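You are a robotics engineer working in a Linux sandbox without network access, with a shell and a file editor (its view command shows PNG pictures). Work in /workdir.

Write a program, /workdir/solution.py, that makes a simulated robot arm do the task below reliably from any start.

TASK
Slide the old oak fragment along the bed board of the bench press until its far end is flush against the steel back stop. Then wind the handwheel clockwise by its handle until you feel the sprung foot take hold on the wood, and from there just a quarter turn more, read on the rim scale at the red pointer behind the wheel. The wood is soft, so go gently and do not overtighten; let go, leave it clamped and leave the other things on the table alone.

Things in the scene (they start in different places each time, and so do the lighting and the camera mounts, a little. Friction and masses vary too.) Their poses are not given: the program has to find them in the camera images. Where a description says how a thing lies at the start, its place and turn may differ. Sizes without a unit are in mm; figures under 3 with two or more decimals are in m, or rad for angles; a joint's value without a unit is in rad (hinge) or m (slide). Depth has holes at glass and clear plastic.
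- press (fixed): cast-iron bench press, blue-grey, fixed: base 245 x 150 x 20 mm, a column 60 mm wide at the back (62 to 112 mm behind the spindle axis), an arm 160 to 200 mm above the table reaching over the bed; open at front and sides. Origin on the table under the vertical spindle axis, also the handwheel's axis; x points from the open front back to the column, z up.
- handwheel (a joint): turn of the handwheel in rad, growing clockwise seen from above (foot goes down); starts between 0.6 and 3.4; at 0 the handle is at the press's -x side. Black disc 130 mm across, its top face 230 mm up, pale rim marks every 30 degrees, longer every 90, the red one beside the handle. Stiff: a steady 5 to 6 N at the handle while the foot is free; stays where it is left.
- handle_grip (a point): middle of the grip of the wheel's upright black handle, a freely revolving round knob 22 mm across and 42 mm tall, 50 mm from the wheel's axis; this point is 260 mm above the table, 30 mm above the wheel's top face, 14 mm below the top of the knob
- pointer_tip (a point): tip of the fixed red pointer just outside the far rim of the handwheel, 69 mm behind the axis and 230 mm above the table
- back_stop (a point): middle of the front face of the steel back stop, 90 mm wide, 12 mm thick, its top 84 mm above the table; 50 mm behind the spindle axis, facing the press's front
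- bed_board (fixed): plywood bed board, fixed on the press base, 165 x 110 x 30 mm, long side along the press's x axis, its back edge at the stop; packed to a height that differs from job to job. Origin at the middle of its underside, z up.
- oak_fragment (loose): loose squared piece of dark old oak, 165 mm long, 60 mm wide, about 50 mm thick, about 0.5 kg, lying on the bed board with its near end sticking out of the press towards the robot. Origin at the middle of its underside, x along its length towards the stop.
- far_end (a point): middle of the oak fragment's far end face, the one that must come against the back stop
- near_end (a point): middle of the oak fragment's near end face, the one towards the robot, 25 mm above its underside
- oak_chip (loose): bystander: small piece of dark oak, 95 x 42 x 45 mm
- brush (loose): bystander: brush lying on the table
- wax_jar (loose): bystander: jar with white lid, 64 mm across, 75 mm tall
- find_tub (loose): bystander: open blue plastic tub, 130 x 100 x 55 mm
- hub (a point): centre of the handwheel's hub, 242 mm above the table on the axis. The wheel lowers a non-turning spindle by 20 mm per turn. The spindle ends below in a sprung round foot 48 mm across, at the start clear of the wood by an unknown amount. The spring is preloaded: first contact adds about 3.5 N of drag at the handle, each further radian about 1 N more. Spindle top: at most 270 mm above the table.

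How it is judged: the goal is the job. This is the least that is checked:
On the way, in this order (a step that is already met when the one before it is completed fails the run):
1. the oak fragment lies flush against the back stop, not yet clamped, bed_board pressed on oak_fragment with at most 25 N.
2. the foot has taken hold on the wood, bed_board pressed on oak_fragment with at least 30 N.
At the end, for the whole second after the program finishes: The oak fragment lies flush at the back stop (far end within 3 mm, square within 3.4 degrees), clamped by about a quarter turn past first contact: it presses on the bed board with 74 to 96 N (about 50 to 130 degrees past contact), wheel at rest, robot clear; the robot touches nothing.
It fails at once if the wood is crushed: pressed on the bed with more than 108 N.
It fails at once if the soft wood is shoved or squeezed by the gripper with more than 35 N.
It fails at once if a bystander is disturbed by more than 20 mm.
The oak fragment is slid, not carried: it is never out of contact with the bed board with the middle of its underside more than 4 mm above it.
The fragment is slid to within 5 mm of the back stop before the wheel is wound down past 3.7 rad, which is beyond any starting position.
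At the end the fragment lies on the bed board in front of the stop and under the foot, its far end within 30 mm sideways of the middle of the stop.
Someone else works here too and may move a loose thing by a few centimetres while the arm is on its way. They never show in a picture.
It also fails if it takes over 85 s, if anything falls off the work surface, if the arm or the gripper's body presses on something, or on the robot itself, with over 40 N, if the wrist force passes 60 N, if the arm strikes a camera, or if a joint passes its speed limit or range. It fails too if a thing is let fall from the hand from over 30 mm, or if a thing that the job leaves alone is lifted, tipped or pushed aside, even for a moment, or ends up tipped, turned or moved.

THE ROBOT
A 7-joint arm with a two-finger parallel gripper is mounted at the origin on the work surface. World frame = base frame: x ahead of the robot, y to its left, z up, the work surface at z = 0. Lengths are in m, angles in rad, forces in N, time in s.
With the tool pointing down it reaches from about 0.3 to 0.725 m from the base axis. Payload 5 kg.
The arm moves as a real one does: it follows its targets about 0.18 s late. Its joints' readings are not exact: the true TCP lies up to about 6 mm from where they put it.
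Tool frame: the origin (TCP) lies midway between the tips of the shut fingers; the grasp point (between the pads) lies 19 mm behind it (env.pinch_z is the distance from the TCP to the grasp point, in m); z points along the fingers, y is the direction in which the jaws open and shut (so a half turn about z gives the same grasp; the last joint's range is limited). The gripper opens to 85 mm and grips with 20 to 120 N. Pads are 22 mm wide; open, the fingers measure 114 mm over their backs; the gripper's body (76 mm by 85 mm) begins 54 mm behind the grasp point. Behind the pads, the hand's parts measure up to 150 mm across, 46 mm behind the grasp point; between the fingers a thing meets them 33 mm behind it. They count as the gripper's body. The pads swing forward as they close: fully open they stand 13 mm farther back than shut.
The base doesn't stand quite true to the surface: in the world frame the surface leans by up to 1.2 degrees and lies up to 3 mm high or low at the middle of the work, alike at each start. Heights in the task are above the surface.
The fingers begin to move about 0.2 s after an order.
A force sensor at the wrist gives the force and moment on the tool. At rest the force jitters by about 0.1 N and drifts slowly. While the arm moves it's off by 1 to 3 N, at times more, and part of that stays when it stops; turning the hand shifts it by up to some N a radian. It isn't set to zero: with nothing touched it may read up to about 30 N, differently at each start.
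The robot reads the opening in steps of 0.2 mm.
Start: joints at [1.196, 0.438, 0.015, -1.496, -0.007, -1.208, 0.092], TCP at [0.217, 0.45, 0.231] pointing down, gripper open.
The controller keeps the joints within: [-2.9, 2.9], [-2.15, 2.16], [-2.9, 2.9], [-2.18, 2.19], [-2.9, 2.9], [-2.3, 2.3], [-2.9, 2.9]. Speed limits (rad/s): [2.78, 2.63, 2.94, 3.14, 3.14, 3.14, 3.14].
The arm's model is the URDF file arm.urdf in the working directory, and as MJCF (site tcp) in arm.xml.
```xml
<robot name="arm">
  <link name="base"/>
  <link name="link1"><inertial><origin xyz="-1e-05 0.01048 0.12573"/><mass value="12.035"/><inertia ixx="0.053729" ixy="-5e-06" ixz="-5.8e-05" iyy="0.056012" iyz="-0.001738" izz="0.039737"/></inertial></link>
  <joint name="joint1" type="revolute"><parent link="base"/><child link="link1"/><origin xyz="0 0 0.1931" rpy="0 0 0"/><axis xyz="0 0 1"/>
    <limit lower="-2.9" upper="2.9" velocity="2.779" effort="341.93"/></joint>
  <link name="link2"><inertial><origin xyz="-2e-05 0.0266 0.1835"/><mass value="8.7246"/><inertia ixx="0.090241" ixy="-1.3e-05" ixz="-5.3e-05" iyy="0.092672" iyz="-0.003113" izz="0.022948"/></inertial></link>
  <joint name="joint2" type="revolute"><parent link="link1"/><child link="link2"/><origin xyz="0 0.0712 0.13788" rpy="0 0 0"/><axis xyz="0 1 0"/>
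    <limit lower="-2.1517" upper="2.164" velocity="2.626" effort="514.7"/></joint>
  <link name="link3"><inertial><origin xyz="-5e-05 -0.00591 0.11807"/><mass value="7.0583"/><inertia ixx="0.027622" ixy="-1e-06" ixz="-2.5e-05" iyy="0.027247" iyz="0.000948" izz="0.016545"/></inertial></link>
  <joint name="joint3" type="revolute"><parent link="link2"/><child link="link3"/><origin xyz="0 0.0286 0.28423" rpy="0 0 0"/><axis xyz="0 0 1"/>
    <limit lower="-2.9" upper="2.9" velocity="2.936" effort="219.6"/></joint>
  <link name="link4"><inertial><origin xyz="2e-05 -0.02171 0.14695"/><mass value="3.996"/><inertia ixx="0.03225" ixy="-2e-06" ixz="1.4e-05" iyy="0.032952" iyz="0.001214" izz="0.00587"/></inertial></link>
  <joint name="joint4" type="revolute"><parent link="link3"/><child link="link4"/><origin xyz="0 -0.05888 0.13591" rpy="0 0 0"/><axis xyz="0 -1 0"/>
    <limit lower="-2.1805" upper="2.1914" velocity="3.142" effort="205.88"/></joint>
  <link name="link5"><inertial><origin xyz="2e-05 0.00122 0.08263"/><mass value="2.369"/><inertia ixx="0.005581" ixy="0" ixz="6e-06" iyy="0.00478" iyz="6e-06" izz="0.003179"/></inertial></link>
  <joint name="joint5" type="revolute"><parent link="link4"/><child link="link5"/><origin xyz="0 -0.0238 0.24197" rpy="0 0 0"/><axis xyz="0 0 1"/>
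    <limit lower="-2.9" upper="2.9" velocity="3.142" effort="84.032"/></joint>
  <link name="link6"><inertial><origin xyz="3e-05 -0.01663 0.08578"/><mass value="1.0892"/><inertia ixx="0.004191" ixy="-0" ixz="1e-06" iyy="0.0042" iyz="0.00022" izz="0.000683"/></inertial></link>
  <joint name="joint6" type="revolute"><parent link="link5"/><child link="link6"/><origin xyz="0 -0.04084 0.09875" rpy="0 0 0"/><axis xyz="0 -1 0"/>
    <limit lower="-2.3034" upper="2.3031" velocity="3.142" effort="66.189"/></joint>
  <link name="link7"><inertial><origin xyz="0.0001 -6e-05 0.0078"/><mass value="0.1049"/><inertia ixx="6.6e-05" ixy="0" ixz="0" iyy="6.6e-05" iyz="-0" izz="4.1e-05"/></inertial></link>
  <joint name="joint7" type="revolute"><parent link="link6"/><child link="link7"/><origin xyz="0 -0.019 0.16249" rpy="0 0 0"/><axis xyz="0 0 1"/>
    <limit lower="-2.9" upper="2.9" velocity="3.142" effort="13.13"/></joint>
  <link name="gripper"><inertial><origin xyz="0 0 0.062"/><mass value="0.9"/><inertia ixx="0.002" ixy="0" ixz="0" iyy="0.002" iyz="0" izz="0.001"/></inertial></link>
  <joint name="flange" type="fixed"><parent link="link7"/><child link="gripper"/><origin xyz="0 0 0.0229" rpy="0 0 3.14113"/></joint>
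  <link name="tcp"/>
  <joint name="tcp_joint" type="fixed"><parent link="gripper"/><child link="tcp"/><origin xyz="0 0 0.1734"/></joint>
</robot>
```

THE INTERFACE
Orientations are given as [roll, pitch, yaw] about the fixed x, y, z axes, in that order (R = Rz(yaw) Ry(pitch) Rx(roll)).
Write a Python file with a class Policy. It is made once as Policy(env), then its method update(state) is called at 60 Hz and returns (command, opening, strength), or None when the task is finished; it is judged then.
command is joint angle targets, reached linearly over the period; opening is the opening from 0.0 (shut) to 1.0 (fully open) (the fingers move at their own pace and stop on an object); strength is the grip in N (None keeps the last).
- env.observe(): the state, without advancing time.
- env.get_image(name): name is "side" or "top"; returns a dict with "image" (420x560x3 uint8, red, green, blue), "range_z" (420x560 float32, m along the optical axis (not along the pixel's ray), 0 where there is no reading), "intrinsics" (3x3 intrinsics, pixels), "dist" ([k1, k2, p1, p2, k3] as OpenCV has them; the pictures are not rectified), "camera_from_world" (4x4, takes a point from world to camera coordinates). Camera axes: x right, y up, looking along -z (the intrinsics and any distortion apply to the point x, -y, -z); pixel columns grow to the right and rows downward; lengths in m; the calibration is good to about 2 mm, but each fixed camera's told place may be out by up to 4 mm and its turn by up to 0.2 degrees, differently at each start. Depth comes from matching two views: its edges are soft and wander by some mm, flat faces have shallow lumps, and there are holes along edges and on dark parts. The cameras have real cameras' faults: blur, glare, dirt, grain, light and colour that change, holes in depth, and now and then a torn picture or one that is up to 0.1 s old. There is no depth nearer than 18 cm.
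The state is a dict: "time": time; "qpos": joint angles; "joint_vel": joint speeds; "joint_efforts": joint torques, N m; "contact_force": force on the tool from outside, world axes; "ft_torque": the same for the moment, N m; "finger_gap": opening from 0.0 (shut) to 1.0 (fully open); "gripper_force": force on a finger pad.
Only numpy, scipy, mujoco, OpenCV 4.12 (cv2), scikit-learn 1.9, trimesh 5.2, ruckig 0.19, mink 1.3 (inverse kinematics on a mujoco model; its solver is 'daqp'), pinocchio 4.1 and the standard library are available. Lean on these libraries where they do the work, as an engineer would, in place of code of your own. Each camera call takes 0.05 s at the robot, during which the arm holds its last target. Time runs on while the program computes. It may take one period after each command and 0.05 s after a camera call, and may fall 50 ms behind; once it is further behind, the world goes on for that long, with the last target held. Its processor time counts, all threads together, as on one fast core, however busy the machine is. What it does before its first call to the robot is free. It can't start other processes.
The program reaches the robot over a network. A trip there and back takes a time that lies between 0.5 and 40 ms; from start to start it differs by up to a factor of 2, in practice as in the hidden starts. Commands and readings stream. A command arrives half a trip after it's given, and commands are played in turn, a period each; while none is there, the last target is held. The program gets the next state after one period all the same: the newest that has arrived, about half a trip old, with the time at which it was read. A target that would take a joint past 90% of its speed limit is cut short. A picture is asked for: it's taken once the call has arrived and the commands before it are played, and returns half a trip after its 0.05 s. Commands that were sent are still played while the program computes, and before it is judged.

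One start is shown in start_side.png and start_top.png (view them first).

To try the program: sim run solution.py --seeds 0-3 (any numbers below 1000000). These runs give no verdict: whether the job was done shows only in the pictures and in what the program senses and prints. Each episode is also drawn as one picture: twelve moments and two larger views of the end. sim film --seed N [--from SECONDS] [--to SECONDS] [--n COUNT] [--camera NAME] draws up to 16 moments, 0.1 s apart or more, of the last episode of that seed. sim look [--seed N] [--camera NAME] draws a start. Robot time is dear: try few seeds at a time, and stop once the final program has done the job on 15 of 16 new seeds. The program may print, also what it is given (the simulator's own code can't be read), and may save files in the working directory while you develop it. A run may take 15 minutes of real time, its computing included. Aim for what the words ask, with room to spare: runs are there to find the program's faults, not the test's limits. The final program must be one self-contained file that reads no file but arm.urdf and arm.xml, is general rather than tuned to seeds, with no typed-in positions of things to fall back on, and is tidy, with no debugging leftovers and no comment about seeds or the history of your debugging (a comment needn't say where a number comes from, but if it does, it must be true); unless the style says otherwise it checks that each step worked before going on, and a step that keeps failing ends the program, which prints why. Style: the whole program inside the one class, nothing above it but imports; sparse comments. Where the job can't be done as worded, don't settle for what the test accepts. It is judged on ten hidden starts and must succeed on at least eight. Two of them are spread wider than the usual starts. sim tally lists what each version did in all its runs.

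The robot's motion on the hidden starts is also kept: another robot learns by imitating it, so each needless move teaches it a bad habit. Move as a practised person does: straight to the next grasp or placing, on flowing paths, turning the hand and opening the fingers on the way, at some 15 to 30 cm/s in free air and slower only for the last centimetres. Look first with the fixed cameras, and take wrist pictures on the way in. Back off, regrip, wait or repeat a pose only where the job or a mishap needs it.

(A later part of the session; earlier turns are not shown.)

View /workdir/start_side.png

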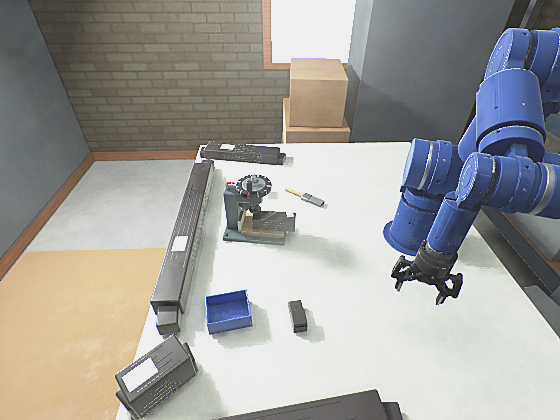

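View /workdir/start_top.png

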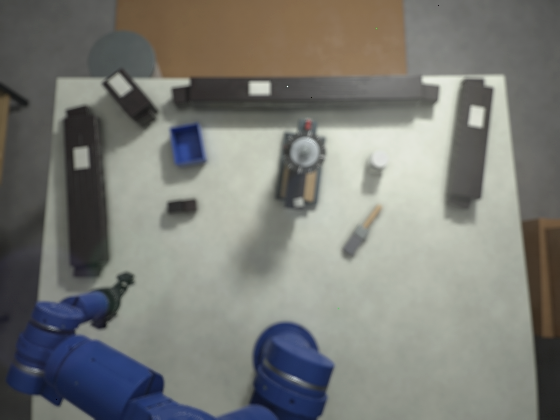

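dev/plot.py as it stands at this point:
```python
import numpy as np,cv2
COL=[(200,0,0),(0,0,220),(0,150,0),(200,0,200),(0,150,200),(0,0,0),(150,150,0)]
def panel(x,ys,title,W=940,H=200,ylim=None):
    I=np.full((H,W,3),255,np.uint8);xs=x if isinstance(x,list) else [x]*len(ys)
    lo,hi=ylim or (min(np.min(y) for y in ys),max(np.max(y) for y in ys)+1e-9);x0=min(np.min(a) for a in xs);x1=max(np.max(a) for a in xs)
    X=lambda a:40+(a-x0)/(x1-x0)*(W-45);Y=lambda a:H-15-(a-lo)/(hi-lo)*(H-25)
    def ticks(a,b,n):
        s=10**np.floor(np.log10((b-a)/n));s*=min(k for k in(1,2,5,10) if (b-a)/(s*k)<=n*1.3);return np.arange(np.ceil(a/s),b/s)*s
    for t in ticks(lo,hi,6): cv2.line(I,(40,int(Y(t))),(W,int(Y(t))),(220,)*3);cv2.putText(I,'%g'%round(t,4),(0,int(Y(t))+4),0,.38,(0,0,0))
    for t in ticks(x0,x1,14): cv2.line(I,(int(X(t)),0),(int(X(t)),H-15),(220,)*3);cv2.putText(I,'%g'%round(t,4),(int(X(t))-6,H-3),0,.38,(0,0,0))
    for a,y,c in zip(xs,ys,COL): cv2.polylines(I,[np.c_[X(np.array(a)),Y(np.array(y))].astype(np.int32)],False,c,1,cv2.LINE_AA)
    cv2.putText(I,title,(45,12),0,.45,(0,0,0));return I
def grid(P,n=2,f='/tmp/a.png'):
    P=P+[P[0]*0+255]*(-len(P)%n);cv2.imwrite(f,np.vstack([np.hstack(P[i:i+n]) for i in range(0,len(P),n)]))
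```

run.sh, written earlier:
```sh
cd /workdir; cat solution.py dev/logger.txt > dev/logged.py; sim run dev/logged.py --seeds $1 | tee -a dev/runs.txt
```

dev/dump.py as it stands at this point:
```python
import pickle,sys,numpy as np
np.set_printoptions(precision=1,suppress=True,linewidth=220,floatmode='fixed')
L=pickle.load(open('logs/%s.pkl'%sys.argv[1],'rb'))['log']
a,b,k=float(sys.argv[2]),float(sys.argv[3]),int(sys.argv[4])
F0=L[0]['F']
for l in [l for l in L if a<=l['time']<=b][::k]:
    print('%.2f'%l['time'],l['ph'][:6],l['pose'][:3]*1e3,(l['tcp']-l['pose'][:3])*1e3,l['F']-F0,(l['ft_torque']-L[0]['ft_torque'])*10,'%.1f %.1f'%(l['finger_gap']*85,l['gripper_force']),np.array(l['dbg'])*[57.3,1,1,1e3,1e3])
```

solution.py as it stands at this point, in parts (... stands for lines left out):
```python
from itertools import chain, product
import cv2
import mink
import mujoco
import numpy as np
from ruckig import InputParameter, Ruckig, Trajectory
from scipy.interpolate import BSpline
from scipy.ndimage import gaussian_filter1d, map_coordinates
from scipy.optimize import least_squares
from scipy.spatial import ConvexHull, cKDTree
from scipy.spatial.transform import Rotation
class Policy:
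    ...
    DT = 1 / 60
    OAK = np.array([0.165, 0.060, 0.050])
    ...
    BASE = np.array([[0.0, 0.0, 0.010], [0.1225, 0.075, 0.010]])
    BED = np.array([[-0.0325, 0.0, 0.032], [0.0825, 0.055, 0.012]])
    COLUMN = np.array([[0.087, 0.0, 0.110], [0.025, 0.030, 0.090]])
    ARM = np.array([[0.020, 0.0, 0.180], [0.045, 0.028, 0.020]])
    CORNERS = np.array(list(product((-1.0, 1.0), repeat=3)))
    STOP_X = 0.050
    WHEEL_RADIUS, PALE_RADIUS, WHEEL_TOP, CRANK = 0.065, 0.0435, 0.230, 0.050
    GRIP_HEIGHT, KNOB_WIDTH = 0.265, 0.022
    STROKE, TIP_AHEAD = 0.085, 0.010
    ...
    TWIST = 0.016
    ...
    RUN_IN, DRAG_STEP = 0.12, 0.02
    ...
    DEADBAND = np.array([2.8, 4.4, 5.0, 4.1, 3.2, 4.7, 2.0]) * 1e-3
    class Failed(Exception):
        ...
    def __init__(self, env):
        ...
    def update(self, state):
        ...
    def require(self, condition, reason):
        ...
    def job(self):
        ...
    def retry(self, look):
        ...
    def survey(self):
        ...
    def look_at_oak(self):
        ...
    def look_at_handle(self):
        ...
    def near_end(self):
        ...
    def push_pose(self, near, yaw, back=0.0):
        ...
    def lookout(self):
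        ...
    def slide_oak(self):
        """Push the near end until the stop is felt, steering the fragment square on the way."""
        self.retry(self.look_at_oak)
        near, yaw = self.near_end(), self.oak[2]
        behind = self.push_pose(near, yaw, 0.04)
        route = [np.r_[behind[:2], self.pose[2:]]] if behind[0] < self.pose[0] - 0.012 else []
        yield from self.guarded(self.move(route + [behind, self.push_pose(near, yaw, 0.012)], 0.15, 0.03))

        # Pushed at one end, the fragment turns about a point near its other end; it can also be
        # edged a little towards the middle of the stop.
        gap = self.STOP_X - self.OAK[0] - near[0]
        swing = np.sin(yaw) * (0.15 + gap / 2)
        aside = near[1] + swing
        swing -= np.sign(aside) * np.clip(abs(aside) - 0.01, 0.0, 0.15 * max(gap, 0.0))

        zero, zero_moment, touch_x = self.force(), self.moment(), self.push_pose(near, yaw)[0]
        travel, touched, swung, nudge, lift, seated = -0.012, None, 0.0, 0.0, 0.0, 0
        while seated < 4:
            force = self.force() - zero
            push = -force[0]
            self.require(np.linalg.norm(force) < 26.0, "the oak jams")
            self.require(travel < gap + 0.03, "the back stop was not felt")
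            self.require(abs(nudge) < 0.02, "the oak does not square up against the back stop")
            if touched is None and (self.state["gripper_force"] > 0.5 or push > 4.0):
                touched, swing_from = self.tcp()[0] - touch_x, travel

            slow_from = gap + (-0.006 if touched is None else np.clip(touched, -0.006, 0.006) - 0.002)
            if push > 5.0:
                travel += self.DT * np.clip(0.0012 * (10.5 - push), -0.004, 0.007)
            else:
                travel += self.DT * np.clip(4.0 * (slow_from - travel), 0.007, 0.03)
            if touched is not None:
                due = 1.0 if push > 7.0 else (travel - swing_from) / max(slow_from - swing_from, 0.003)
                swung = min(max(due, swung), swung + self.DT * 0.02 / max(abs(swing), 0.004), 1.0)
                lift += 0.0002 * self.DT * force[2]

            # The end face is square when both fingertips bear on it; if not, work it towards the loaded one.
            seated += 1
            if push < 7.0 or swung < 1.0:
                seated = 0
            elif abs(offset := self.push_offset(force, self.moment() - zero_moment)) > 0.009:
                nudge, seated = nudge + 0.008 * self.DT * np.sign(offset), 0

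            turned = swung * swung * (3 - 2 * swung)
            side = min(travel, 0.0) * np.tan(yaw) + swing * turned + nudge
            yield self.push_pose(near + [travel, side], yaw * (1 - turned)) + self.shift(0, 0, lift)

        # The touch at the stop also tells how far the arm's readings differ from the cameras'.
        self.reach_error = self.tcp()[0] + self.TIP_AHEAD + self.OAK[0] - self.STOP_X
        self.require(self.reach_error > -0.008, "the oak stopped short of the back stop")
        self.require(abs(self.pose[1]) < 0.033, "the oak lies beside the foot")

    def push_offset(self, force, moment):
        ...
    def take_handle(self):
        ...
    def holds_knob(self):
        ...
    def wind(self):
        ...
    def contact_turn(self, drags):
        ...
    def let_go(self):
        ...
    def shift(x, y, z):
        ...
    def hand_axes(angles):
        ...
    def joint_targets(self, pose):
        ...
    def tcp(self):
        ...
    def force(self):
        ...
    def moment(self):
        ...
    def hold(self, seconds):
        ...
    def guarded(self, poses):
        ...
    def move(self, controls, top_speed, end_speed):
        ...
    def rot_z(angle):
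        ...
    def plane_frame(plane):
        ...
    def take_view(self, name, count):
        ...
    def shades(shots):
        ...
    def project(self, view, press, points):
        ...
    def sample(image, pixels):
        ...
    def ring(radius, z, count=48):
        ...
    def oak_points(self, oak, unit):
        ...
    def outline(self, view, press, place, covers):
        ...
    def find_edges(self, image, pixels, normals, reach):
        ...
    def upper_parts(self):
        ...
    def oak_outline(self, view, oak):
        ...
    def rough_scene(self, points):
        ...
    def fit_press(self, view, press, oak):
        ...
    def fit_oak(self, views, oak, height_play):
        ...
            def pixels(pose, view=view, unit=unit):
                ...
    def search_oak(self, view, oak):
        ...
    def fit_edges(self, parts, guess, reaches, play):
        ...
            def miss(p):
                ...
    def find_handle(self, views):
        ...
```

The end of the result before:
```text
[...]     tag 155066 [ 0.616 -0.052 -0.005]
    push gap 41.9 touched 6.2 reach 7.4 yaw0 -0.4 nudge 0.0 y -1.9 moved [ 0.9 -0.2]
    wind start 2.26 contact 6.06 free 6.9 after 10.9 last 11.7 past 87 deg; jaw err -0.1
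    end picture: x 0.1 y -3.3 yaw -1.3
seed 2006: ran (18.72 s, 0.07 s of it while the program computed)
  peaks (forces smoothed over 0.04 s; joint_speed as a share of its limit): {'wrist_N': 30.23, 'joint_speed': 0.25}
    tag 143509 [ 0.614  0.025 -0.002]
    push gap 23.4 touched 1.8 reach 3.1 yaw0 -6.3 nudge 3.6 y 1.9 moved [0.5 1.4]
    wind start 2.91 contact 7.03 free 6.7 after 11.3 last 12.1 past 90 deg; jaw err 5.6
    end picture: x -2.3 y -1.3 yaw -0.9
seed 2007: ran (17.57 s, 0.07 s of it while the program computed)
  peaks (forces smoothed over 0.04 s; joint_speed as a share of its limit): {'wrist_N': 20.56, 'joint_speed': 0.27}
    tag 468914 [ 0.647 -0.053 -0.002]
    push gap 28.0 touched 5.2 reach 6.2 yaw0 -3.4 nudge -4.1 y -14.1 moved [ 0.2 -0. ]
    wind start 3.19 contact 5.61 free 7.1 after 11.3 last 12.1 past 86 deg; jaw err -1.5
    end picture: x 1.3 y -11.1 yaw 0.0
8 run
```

```bash
cd /workdir; sed -n '505,512p;576,581p' solution.py; cat > dev/sp.py <<'E'
import pickle,sys
from plot import *
P=[]
for tag in sys.argv[1:]:
    L=pickle.load(open('logs/%s.pkl'%tag,'rb'))['log']
    g=lambda k:np.array([l[k] for l in L])
    t,F,p=g('time'),g('F'),g('tcp');k=np.r_[True,np.diff(t)>1e-3];t,F,p=t[k],F[k],p[k]
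    P.append(panel(t,[np.linalg.norm(np.gradient(p,t,axis=0),axis=1)*100,g('finger_gap')[k]*8.5],tag+' speed cm/s, gap cm',H=250))
    P.append(panel(t,list((F-F[0]).T),'F',H=250))
    P.append(panel([p[:,0]*1e3,np.array([-65,-65,65,65]),np.array([-115,-115,50])],[p[:,2]*1e3,[215,230,230,215],[44,94,94]],'x-z path',H=250))
    P.append(panel(p[:,0]*1e3,[p[:,1]*1e3],'x-y path',H=250))
grid(P)
E
python dev/sp.py 143509 468914
```

View /tmp/a.png

```text
        disc = self.ring(self.PALE_RADIUS, self.WHEEL_TOP)
        tangent = np.roll(self.project(view, press, disc), -1, 0) - np.roll(self.project(view, press, disc), 1, 0)
        points.append(disc)
        normals.append(tangent[:, ::-1] * [1, -1] / np.linalg.norm(tangent, axis=1)[:, None])
        points, normals = np.vstack(points), np.vstack(normals)
        return self.fit_edges([(view["red"], lambda p: self.project(view, p, points), normals)], press, (5, 3, 2), np.inf)

    def fit_oak(self, views, oak, height_play):
        rough, phase = np.arctan2(y, x), 0.0
        turn = np.linspace(0, 2 * np.pi, 180, endpoint=False)
        for view in views:
            shade = np.mean([self.sample(view["red"], self.project(view, view["press"], self.ring(r, self.WHEEL_TOP, 180)))
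                             for r in (0.054, 0.057, 0.060)], axis=0) + 1.0
            phase += np.sum(shade / gaussian_filter1d(shade, 6, mode="wrap") * np.exp(12j * (turn - rough)))
```

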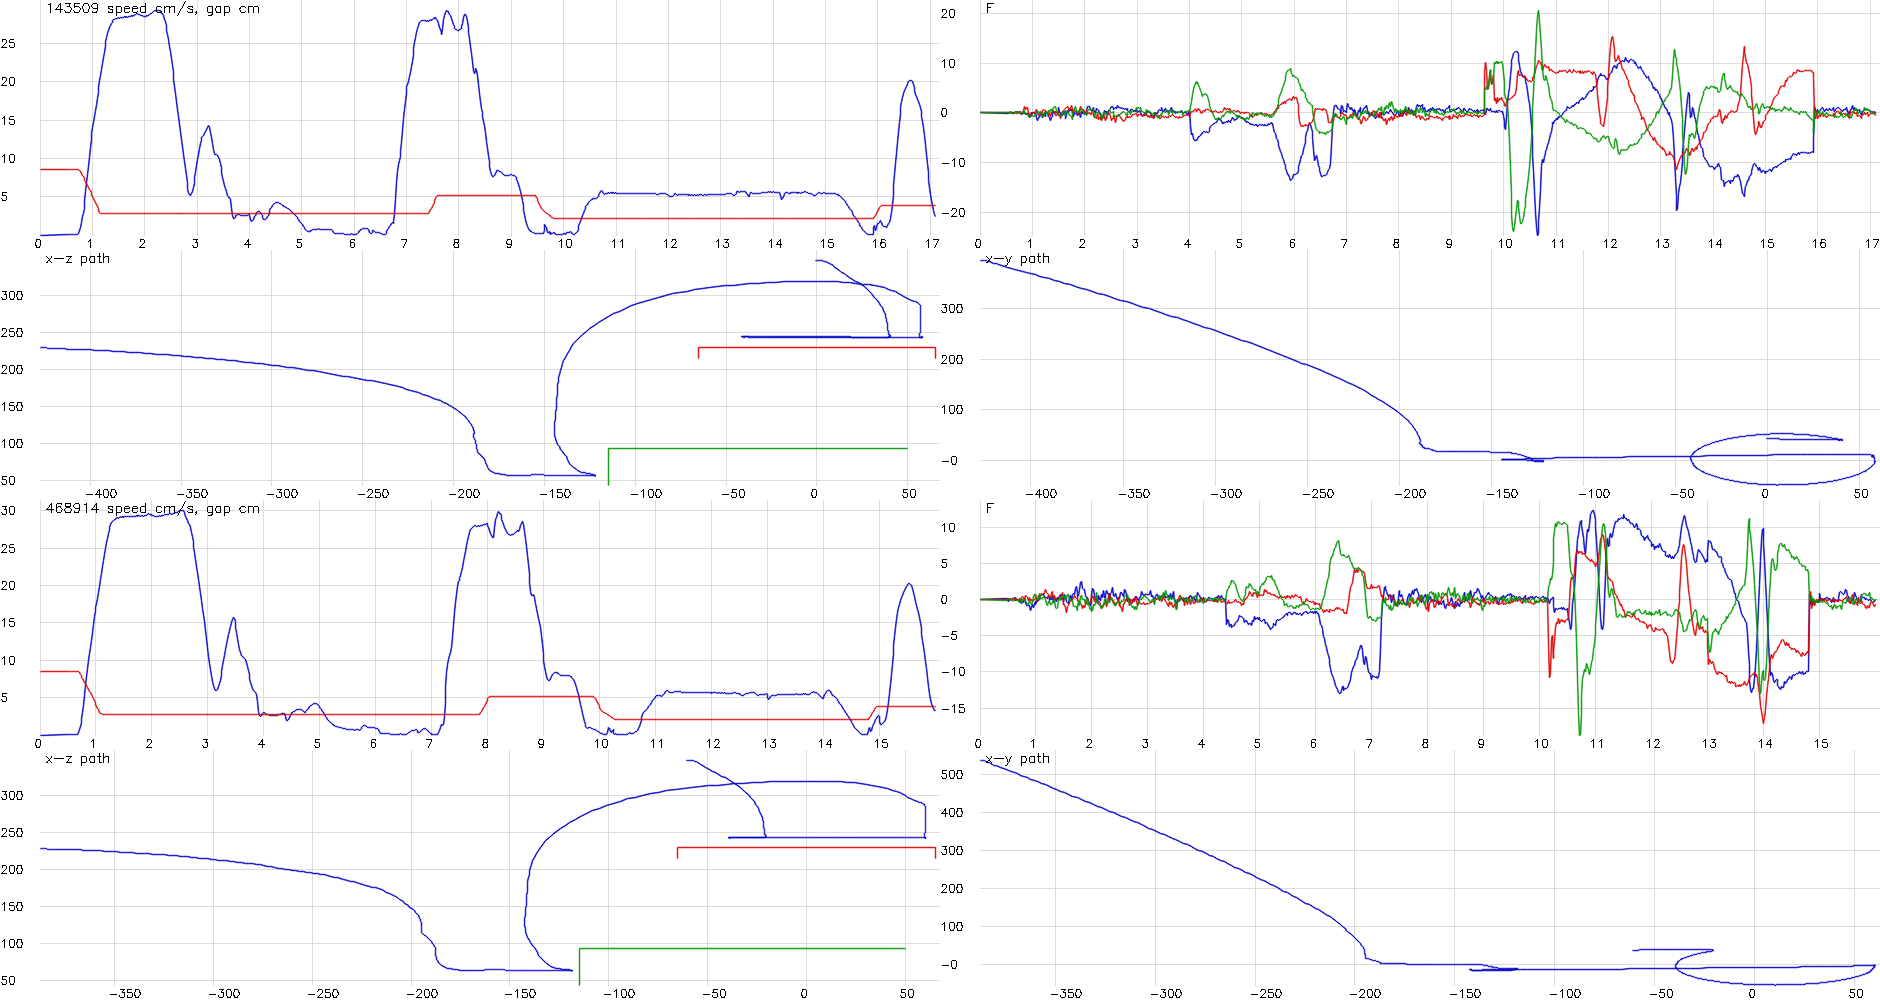

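```bash
cd /workdir; python - <<'E'
s=open('solution.py').read()
s=s.replace('while seated < 4:','while seated < 6:').replace('if push < 7.0 or swung < 1.0','if push < 8.0 or swung < 1.0')
s=s.replace('''        return self.fit_edges([(view["red"], lambda p: self.project(view, p, points), normals)], press, (5, 3, 2), np.inf)''','''        part = (view["red"], lambda pose: self.project(view, pose, points), normals)
        return self.fit_edges([part], press, (5, 3, 2), np.inf)''')
s=s.replace('''            shade = np.mean([self.sample(view["red"], self.project(view, view["press"], self.ring(r, self.WHEEL_TOP, 180)))
                             for r in (0.054, 0.057, 0.060)], axis=0) + 1.0
''','''            shade = self.sample(view["red"], self.project(view, view["press"], rim)).mean(0) + 1.0
''').replace('''        turn = np.linspace(0, 2 * np.pi, 180, endpoint=False)
''','''        turn = np.linspace(0, 2 * np.pi, 180, endpoint=False)
        rim = np.array([self.ring(radius, self.WHEEL_TOP, len(turn)) for radius in (0.054, 0.057, 0.060)])
''')
open('solution.py','w').write(s)
E
sed -n '345,600p' solution.py; sh dev/run.sh 5000-5015 > /tmp/final.txt; grep -v -e drawn -e printed /tmp/final.txt | sed 's/(forces.*limit)//'
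```

```text
        arc = np.r_[0, np.cumsum(np.linalg.norm(np.diff(curve(grid), axis=0) * metric, axis=1))]
        order, timing = InputParameter(1), Trajectory(1)
        order.current_position, order.current_velocity = [0.0], [speed if lead else 0.0]
        order.target_position, order.target_velocity = [arc[-1]], [end_speed]
        order.max_velocity, order.max_acceleration, order.max_jerk = [top_speed], [0.6], [4.0]
        Ruckig(1).calculate(order, timing)
        for t in np.linspace(0, timing.duration, max(round(timing.duration / self.DT), 1) + 1)[1:]:
            yield curve(np.interp(timing.at_time(t)[0][0], arc, grid))

    # ---------------------------------------------------------------- vision

    @staticmethod
    def rot_z(angle):
        c, s = np.cos(angle), np.sin(angle)
        return np.array([[c, -s, 0.0], [s, c, 0.0], [0.0, 0.0, 1.0]])

    @staticmethod
    def plane_frame(plane):
        """World pose of the table frame, for the surface z = a x + b y + c."""
        pose = np.eye(4)
        pose[:3, :3] = Rotation.from_rotvec([plane[1], -plane[0], 0.0]).as_matrix()
        pose[2, 3] = plane[2]
        return pose

    def take_view(self, name, count):
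        """Median of a few pictures, with the depth as points in the table frame."""
        shots = [self.env.get_image(name) for _ in range(count)]
        view = {"name": name, "K": np.array(shots[0]["intrinsics"], float),
                "dist": np.array(shots[0]["dist"], float), **self.shades(shots)}
        depth = np.array([s["range_z"] for s in shots])
        hits = (depth > 0).sum(0)
        rows, cols = np.nonzero(hits)
        z = depth.sum(0)[rows, cols] / hits[rows, cols]
        rays = cv2.undistortPoints(np.c_[cols, rows].astype(np.float32)[:, None], view["K"], view["dist"])[:, 0]
        camera = np.linalg.inv(shots[0]["camera_from_world"])
        points = np.c_[rays[:, 0] * z, -rays[:, 1] * z, -z] @ camera[:3, :3].T + camera[:3, 3]
        points = points[(np.hypot(points[:, 0], points[:, 1]) < 0.9) & (points[:, 0] > 0.25)]

        flat = points[(abs(points[:, 2]) < 0.03) & (abs(points[:, 1]) < 0.45)]
        self.require(len(flat) > 200, f"the {name} camera does not see the table")
        for band in (0.012, 0.006, 0.005, 0.005):
            basis = np.c_[flat[:, :2], np.ones(len(flat))]
            view["plane"] = np.linalg.lstsq(basis, flat[:, 2], rcond=None)[0]
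            flat = flat[abs(flat[:, 2] - basis @ view["plane"]) < band]
        table = self.plane_frame(view["plane"])
        view["points"] = (points - table[:3, 3]) @ table[:3, :3]
        view["pose"] = np.linalg.inv(table) @ camera
        return view

    @staticmethod
    def shades(shots):
        """Red sets off the press; "tan" also tells the oak from plywood that lies in deep shadow."""
        image = np.median([s["image"][..., ::2] for s in shots], axis=0).astype(np.float32)
        red, blue = cv2.split(cv2.GaussianBlur(image, (0, 0), 0.6))
        return {"red": red, "tan": 70 * (4 * np.log(red + 15) - 3 * np.log(blue + 15))}

    def project(self, view, press, points):
        """Pixels of points given in the frame of a press at (x, y, yaw)."""
        table = points @ self.rot_z(press[2]).T + [press[0], press[1], 0.0]
        cam = (table - view["pose"][:3, 3]) @ view["pose"][:3, :3] * [1, -1, -1]
        x, y = cam[..., 0] / cam[..., 2], cam[..., 1] / cam[..., 2]
        k1, k2, p1, p2, k3 = view["dist"]
        r2 = x * x + y * y
        gain = 1 + r2 * (k1 + r2 * (k2 + r2 * k3))
        u = x * gain + 2 * p1 * x * y + p2 * (r2 + 2 * x * x)
        v = y * gain + 2 * p2 * x * y + p1 * (r2 + 2 * y * y)
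        return np.stack([u, v], -1) * np.diag(view["K"])[:2] + view["K"][:2, 2]

    @staticmethod
    def sample(image, pixels):
        return map_coordinates(image, [pixels[..., 1], pixels[..., 0]], order=1, mode="nearest")

    @staticmethod
    def ring(radius, z, count=48):
        turn = np.linspace(0, 2 * np.pi, count, endpoint=False)
        return np.c_[radius * np.cos(turn), radius * np.sin(turn), np.full(count, z)]

    def oak_points(self, oak, unit):
        """Press-frame points of the fragment (middle x, y, yaw, underside z) from unit box coordinates."""
        return (unit * self.OAK / 2) @ self.rot_z(oak[2]).T + [oak[0], oak[1], oak[3] + self.OAK[2] / 2]

    def outline(self, view, press, place, covers):
        """Unhidden points on a box's outline, in unit box coordinates, and their outward normals in the picture."""
        eye = (view["pose"][:3, 3] - [press[0], press[1], 0.0]) @ self.rot_z(press[2])
        middle = place(np.zeros(3))
        axes = place(np.eye(3)) - middle
        eye = np.linalg.solve(axes.T, eye - middle)
        units, normals = [], []
        for along in range(3):
            i, j = (along + 1) % 3, (along + 2) % 3
            for si, sj in product((-1, 1), repeat=2):
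                if (si * eye[i] > 1) == (sj * eye[j] > 1):
                    continue
                unit = np.zeros((int(np.linalg.norm(axes[along]) / 0.002), 3))
                unit[:, along], unit[:, i], unit[:, j] = np.linspace(-0.9, 0.9, len(unit)), si, sj
                a, b, c = self.project(view, press, np.array([place(unit[0]), place(unit[-1]), middle]))
                if np.linalg.norm(b - a) > 4:
                    normal = np.array([b[1] - a[1], a[0] - b[0]]) / np.linalg.norm(b - a)
                    units.append(unit)
                    normals.append(np.tile(normal * np.sign(normal @ (a - c)), (len(unit), 1)))
        units, normals = np.vstack(units), np.vstack(normals)
        pixels = self.project(view, press, place(units))
        seen = np.ones(len(units), bool)
        for cover in covers:
            sides = ConvexHull(self.project(view, press, cover)).equations
            seen &= (pixels @ sides[:, :2].T + sides[:, 2]).max(1) > 2.0
        return units[seen], normals[seen]

    def find_edges(self, image, pixels, normals, reach):
        """Strongest dark-to-light step along each normal: its place and a weight."""
        steps = np.arange(-reach - 0.75, reach + 0.76, 0.25)
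        profile = self.sample(image, pixels[:, None] + steps[:, None] * normals[:, None])
        rise = profile[:, 6:] - profile[:, :-6]
        best = rise.argmax(1)
        weight = np.clip(rise.max(1) / 25.0, 0, 1) ** 2 * ((best > 0) & (best < rise.shape[1] - 1))
        return pixels + steps[3:-3][best, None] * normals, weight

    def upper_parts(self):
        wheel = np.vstack([self.ring(self.WHEEL_RADIUS, z, 16) for z in (self.WHEEL_TOP - 0.015, self.WHEEL_TOP)])
        spindle = np.vstack([self.ring(0.027, z, 12) for z in (0.11, 0.2)])
        return [wheel, spindle, self.CORNERS * self.ARM[1] + self.ARM[0]]

    def oak_outline(self, view, oak):
        return self.outline(view, view["press"], lambda unit: self.oak_points(oak, unit), self.upper_parts())

    def rough_scene(self, points):
        """Press and fragment from the top camera's depth, good to some millimetres."""
        high = points[(abs(points[:, 2] - self.WHEEL_TOP) < 0.012) & (points[:, 0] > 0.4)]
        self.require(len(high) > 300, "no handwheel in sight")
        inside = cKDTree(high[:, :2]).query_ball_point(high[::15, :2], self.WHEEL_RADIUS, return_length=True)
        axis = high[::15][inside.argmax(), :2]
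        for _ in range(4):
            axis = high[np.linalg.norm(high[:, :2] - axis, axis=1) < self.WHEEL_RADIUS + 0.006, :2].mean(0)
        points = points[np.linalg.norm(points[:, :2] - axis, axis=1) < 0.25] - [axis[0], axis[1], 0.0]
        radius, z = np.hypot(points[:, 0], points[:, 1]), points[:, 2]
        column = points[(radius > 0.08) & (radius < 0.12) & (z > 0.185) & (z < 0.24)]
        self.require(len(column) > 30, "no press column in sight")
        yaw = np.arctan2(column[:, 1].mean(), column[:, 0].mean())
        points = points @ self.rot_z(yaw)

        top = points[(points[:, 0] < -0.05) & (abs(points[:, 1]) < 0.08) & (z > 0.08) & (z < 0.135)]
        self.require(len(top) > 100, "no oak fragment in sight")
        level = np.median(top[top[:, 2] > np.percentile(top[:, 2], 30), 2])
        top = top[abs(top[:, 2] - level) < 0.012]
        near = np.percentile(top[:, 0], 2)
        body = top[top[:, 0] > near + 0.012]
        slope, offset = np.polyfit(body[:, 0], body[:, 1], 1)
        x = near + self.OAK[0] / 2
        oak = np.array([x, offset + slope * x, np.arctan(slope), level - self.OAK[2]])
        return np.r_[axis, yaw], oak

    def fit_press(self, view, press, oak):
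        """Press pose that puts the base, the column and the wheel's pale centre on the picture's edges."""
        column = self.CORNERS * self.COLUMN[1] + self.COLUMN[0]
        covers = self.upper_parts() + [self.oak_points(oak, self.CORNERS), self.CORNERS * self.BED[1] + self.BED[0]]
        points, normals = [], []
        for (middle, half), hidden_by in ((self.BASE, covers + [column]), (self.COLUMN, covers)):
            unit, normal = self.outline(view, press, lambda u: u * half + middle, hidden_by)
            points.append(unit * half + middle)
            normals.append(normal)
        disc = self.ring(self.PALE_RADIUS, self.WHEEL_TOP)
        tangent = np.roll(self.project(view, press, disc), -1, 0) - np.roll(self.project(view, press, disc), 1, 0)
        points.append(disc)
        normals.append(tangent[:, ::-1] * [1, -1] / np.linalg.norm(tangent, axis=1)[:, None])
        points, normals = np.vstack(points), np.vstack(normals)
        part = (view["red"], lambda pose: self.project(view, pose, points), normals)
        return self.fit_edges([part], press, (5, 3, 2), np.inf)

    def fit_oak(self, views, oak, height_play):
        """Fragment pose that puts its outline on the edges of all views."""
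        parts = []
        for view in views:
            unit, normals = self.oak_outline(view, oak)
            if view["name"] == "top":
                # In this blurred view the label at the near end smears into the outline.
                unit, normals = unit[unit[:, 0] > -0.5], normals[unit[:, 0] > -0.5]

            def pixels(pose, view=view, unit=unit):
                return self.project(view, view["press"], self.oak_points(pose, unit))

            parts.append((view["tan"], pixels, normals))
        return self.fit_edges(parts, oak, (3, 2, 2), [0.01, np.inf, np.inf, height_play])

    def search_oak(self, view, oak):
        """Best match of the fragment's outline on a grid of poses some centimetres around oak."""
        unit, normals = (a[::2] for a in self.oak_outline(view, oak))
        grid = np.arange(-0.048, 0.049, 0.004)
        room = self.STOP_X - self.OAK[0] / 2 - oak[0] + 0.004
        shifts = np.array(list(product(grid[grid < room], grid, [0.0])))
        middle = self.oak_points(oak, np.zeros(3))
        moves = self.project(view, view["press"], middle + shifts) - self.project(view, view["press"], middle)
        shade = np.dstack([view["tan"], 70 * np.log(view["red"] + 15)])
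        height, width, _ = shade.shape
        best = (-np.inf, oak)
        for turn in np.arange(-0.28, 0.29, 0.04):
            pixels = self.project(view, view["press"], self.oak_points(oak + [0, 0, turn, 0], unit)) + moves[:, None]
            sides = np.rint([pixels + 1.3 * normals, pixels - 1.3 * normals]).astype(int)
            outer, inner = shade[sides[..., 1].clip(0, height - 1), sides[..., 0].clip(0, width - 1)]
            score = np.clip(outer - inner, -6.0, 30.0).mean((1, 2))
            if score.max() > best[0]:
                best = (score.max(), oak + np.r_[shifts[score.argmax(), :2], turn, 0.0])
        return best[1]

    def fit_edges(self, parts, guess, reaches, play):
        """Match and refit in turn; returns the pose and the share of the outline that lies on an edge.

        Bright surroundings eat into dark things, so each view also gets an offset of its edges.
        """
        count = len(guess)
        fit = np.r_[guess, np.zeros(len(parts))]
        for reach in reaches:
            found = [self.find_edges(image, pixels(fit[:count]), normals, reach) for image, pixels, normals in parts]
            weight = np.concatenate([w for _, w in found])

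            def miss(p):
                return np.concatenate([((pixels(p[:count]) - edge) * normals).sum(1) + offset
                                       for (_, pixels, normals), (edge, _), offset in zip(parts, found, p[count:])])

            fit = least_squares(lambda p: np.r_[miss(p) * weight, (p[:count] - guess) / play, p[count:]], fit,
                                loss="soft_l1", f_scale=0.3, x_scale="jac", max_nfev=6).x
        return fit[:count], np.mean((abs(miss(fit)) < 1.0) & (weight > 0.2))

    def find_handle(self, views):
        """Bearing of the handle in the press's frame: roughly from the depth, then exactly from the rim marks."""
        press = views[0]["press"]
        points = (views[0]["points"] - [press[0], press[1], 0.0]) @ self.rot_z(press[2])
        rise = points[:, 2] - self.WHEEL_TOP
        knob = points[(abs(np.hypot(points[:, 0], points[:, 1]) - self.CRANK) < 0.015) & (rise > 0.008) & (rise < 0.05)]
        self.require(len(knob) > 3, "no handle in sight")
        near = np.linalg.norm(knob[:, None, :2] - knob[:, :2], axis=2) < 0.015
        knob = knob[near[(near @ (knob[:, 2] - self.WHEEL_TOP)).argmax()]]
        x, y, _ = np.average(knob, axis=0, weights=knob[:, 2] - self.WHEEL_TOP)
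        rough, phase = np.arctan2(y, x), 0.0
        turn = np.linspace(0, 2 * np.pi, 180, endpoint=False)
        rim = np.array([self.ring(radius, self.WHEEL_TOP, len(turn)) for radius in (0.054, 0.057, 0.060)])
        for view in views:
            shade = self.sample(view["red"], self.project(view, view["press"], rim)).mean(0) + 1.0
            phase += np.sum(shade / gaussian_filter1d(shade, 6, mode="wrap") * np.exp(12j * (turn - rough)))
        self.require(abs(np.angle(phase)) < 2.3, "the handle's place does not agree with the rim marks")
        return rough + np.angle(phase) / 12
seed 5000: ran (18.2 s, 0.08 s of it while the program computed)
  peaks : {'wrist_N': 27.04, 'joint_speed': 0.25}
    tag 864172 [ 0.586  0.015 -0.003]
    push gap 33.1 touched -0.1 reach 3.4 yaw0 -4.9 nudge 0.0 y -3.6 moved [ 1.5 -0.7]
    wind start 1.95 contact 5.63 free 7.0 after 11.1 last 12.2 past 87 deg; jaw err 3.9
    end picture: x -11.6 y -3.4 yaw 0.5
seed 5001: ran (17.62 s, 0.07 s of it while the program computed)
  peaks : {'wrist_N': 18.31, 'joint_speed': 0.25}
    tag 545212 [ 0.555  0.163 -0.008]
    push gap 41.5 touched 7.2 reach 5.9 yaw0 -2.9 nudge 0.0 y 1.5 moved [ 0.2 -0.2]
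    wind start 1.99 contact 5.51 free 7.0 after 11.1 last 12.2 past 88 deg; jaw err -2.5
    end picture: x -1.7 y -0.4 yaw -1.4
seed 5002: ran (18.63 s, 0.07 s of it while the program computed)
  peaks : {'wrist_N': 17.94, 'joint_speed': 0.3}
    tag 94117 [ 0.609  0.059 -0.002]
    push gap 25.8 touched 2.2 reach 2.6 yaw0 2.6 nudge 0.0 y 10.0 moved [ 0.  -0.1]
    wind start 1.39 contact 6.31 free 7.1 after 10.5 last 12.2 past 89 deg; jaw err 3.5
    end picture: x -8.6 y 10.3 yaw 0.3
seed 5003: ran (18.59 s, 0.07 s of it while the program computed)
  peaks : {'wrist_N': 21.43, 'joint_speed': 0.25}
    tag 46949 [ 0.605 -0.077 -0.001]
    push gap 26.6 touched -1.4 reach -0.2 yaw0 -0.6 nudge 0.0 y -1.8 moved [ 0.4 -0.8]
    wind start 0.93 contact 5.55 free 7.3 after 10.6 last 12.1 past 86 deg; jaw err 3.7
    end picture: x -4.9 y -3.0 yaw 0.2
seed 5004: ran (20.09 s, 0.09 s of it while the program computed)
  peaks : {'wrist_N': 15.4, 'joint_speed': 0.29}
    tag 795680 [ 0.58  -0.083 -0.005]
    push gap 43.1 touched 9.1 reach 7.7 yaw0 -4.9 nudge -3.6 y -8.5 moved [-0.1 -1.1]
    wind start 1.68 contact 6.36 free 7.0 after 11.0 last 12.1 past 88 deg; jaw err -0.7
    end picture: x -0.8 y -5.7 yaw 0.1
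seed 5005: ran (17.02 s, 0.07 s of it while the program computed)
  peaks : {'wrist_N': 26.48, 'joint_speed': 0.25}
    tag 784351 [ 0.578  0.1   -0.003]
    push gap 42.7 touched 7.5 reach 5.1 yaw0 1.5 nudge 0.0 y 10.0 moved [ 0.1 -0. ]
    wind start 3.19 contact 5.87 free 7.7 after 10.3 last 12.6 past 86 deg; jaw err 8.4
    end picture: x -0.7 y 9.0 yaw -0.1
seed 5006: ran (19.0 s, 0.08 s of it while the program computed)
  peaks : {'wrist_N': 26.14, 'joint_speed': 0.25}
    tag 265090 [ 0.627 -0.077 -0.004]
    push gap 32.4 touched 8.8 reach 8.8 yaw0 -4.7 nudge -3.3 y -13.3 moved [ 0.5 -0.2]
    wind start 2.79 contact 6.21 free 6.6 after 10.9 last 12.5 past 87 deg; jaw err 3.7
    end picture: x 0.1 y -12.5 yaw 1.1
seed 5007: ran (17.67 s, 0.07 s of it while the program computed)
  peaks : {'wrist_N': 25.71, 'joint_speed': 0.3}
    tag 986899 [ 0.599 -0.139 -0.   ]
    push gap 29.7 touched 6.2 reach 5.7 yaw0 1.2 nudge 0.0 y 6.9 moved [-0.1  0.4]
    wind start 2.22 contact 5.32 free 7.0 after 10.5 last 12.0 past 87 deg; jaw err -0.3
    end picture: x -0.5 y 5.5 yaw 0.1
seed 5008: ran (19.97 s, 0.07 s of it while the program computed)
  peaks : {'wrist_N': 20.88, 'joint_speed': 0.26}
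    tag 43433 [ 0.604 -0.001 -0.005]
    push gap 42.2 touched 8.3 reach 8.8 yaw0 -3.1 nudge -3.6 y -2.1 moved [0.3 0.1]
    wind start 1.03 contact 5.25 free 7.3 after 10.8 last 12.3 past 86 deg; jaw err 2.3
    end picture: x 0.6 y 0.5 yaw -0.3
seed 5009: ran (18.22 s, 0.08 s of it while the program computed)
  peaks : {'wrist_N': 18.39, 'joint_speed': 0.25}
    tag 926453 [ 0.593 -0.055 -0.003]
    push gap 26.2 touched 4.1 reach 5.2 yaw0 -3.6 nudge 0.0 y -5.3 moved [ 0.7 -0.1]
    wind start 3.19 contact 7.15 free 7.0 after 11.0 last 11.6 past 89 deg; jaw err -1.6
    end picture: x -0.9 y -5.8 yaw -0.0
seed 5010: ran (17.36 s, 0.06 s of it while the program computed)
  peaks : {'wrist_N': 27.17, 'joint_speed': 0.26}
    tag 343273 [ 0.634 -0.073 -0.006]
    push gap 23.9 touched 2.6 reach 4.0 yaw0 2.8 nudge 0.0 y -3.6 moved [0.4 0.5]
    wind start 2.56 contact 5.54 free 6.8 after 11.0 last 12.1 past 86 deg; jaw err 4.2
    end picture: x 1.5 y -2.8 yaw 0.4
seed 5011: ran (19.57 s, 0.07 s of it while the program computed)
  peaks : {'wrist_N': 16.57, 'joint_speed': 0.28}
    tag 847950 [ 0.585 -0.148 -0.001]
    push gap 39.3 touched 4.0 reach 4.0 yaw0 4.4 nudge 0.0 y 10.0 moved [0.3 0.5]
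    wind start 1.84 contact 6.72 free 6.9 after 11.0 last 12.0 past 88 deg; jaw err -0.1
    end picture: x 3.0 y 9.6 yaw -0.8
seed 5012: ran (16.84 s, 0.06 s of it while the program computed)
  peaks : {'wrist_N': 20.23, 'joint_speed': 0.25}
    tag 754883 [ 0.575  0.112 -0.005]
    push gap 23.7 touched 6.4 reach 7.0 yaw0 -3.7 nudge 0.0 y -10.0 moved [0.1 0.3]
    wind start 2.87 contact 5.97 free 6.8 after 11.1 last 12.5 past 87 deg; jaw err 4.8
    end picture: x -0.7 y -9.9 yaw 0.5
seed 5013: ran (18.56 s, 0.07 s of it while the program computed)
  peaks : {'wrist_N': 15.88, 'joint_speed': 0.31}
    tag 147779 [ 0.615 -0.03  -0.007]
    push gap 26.2 touched 2.3 reach 3.5 yaw0 4.4 nudge 0.0 y 1.1 moved [-0.2  0.2]
    wind start 1.66 contact 5.76 free 7.0 after 11.4 last 12.3 past 87 deg; jaw err -0.2
    end picture: x 2.9 y 0.5 yaw 0.5
seed 5014: ran (17.52 s, 0.07 s of it while the program computed)
  peaks : {'wrist_N': 34.96, 'joint_speed': 0.27}
    tag 443484 [ 0.644 -0.038 -0.004]
    push gap 23.4 touched 4.9 reach 7.4 yaw0 5.3 nudge 0.0 y 13.3 moved [0.6 0.3]
    wind start 2.97 contact 5.89 free 6.8 after 10.9 last 12.2 past 86 deg; jaw err 5.1
    end picture: x 2.0 y 12.8 yaw 0.0
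seed 5015: ran (18.0 s, 0.06 s of it while the program computed)
  peaks : {'wrist_N': 19.99, 'joint_speed': 0.39}
    tag 336135 [ 0.634 -0.062 -0.004]
    push gap 28.9 touched 3.0 reach 4.9 yaw0 -1.7 nudge 0.0 y -8.4 moved [ 1.  -0.1]
    wind start 1.49 contact 5.03 free 7.0 after 11.2 last 12.6 past 84 deg; jaw err 4.6
    end picture: x -4.3 y -9.0 yaw 0.0
16 run
```

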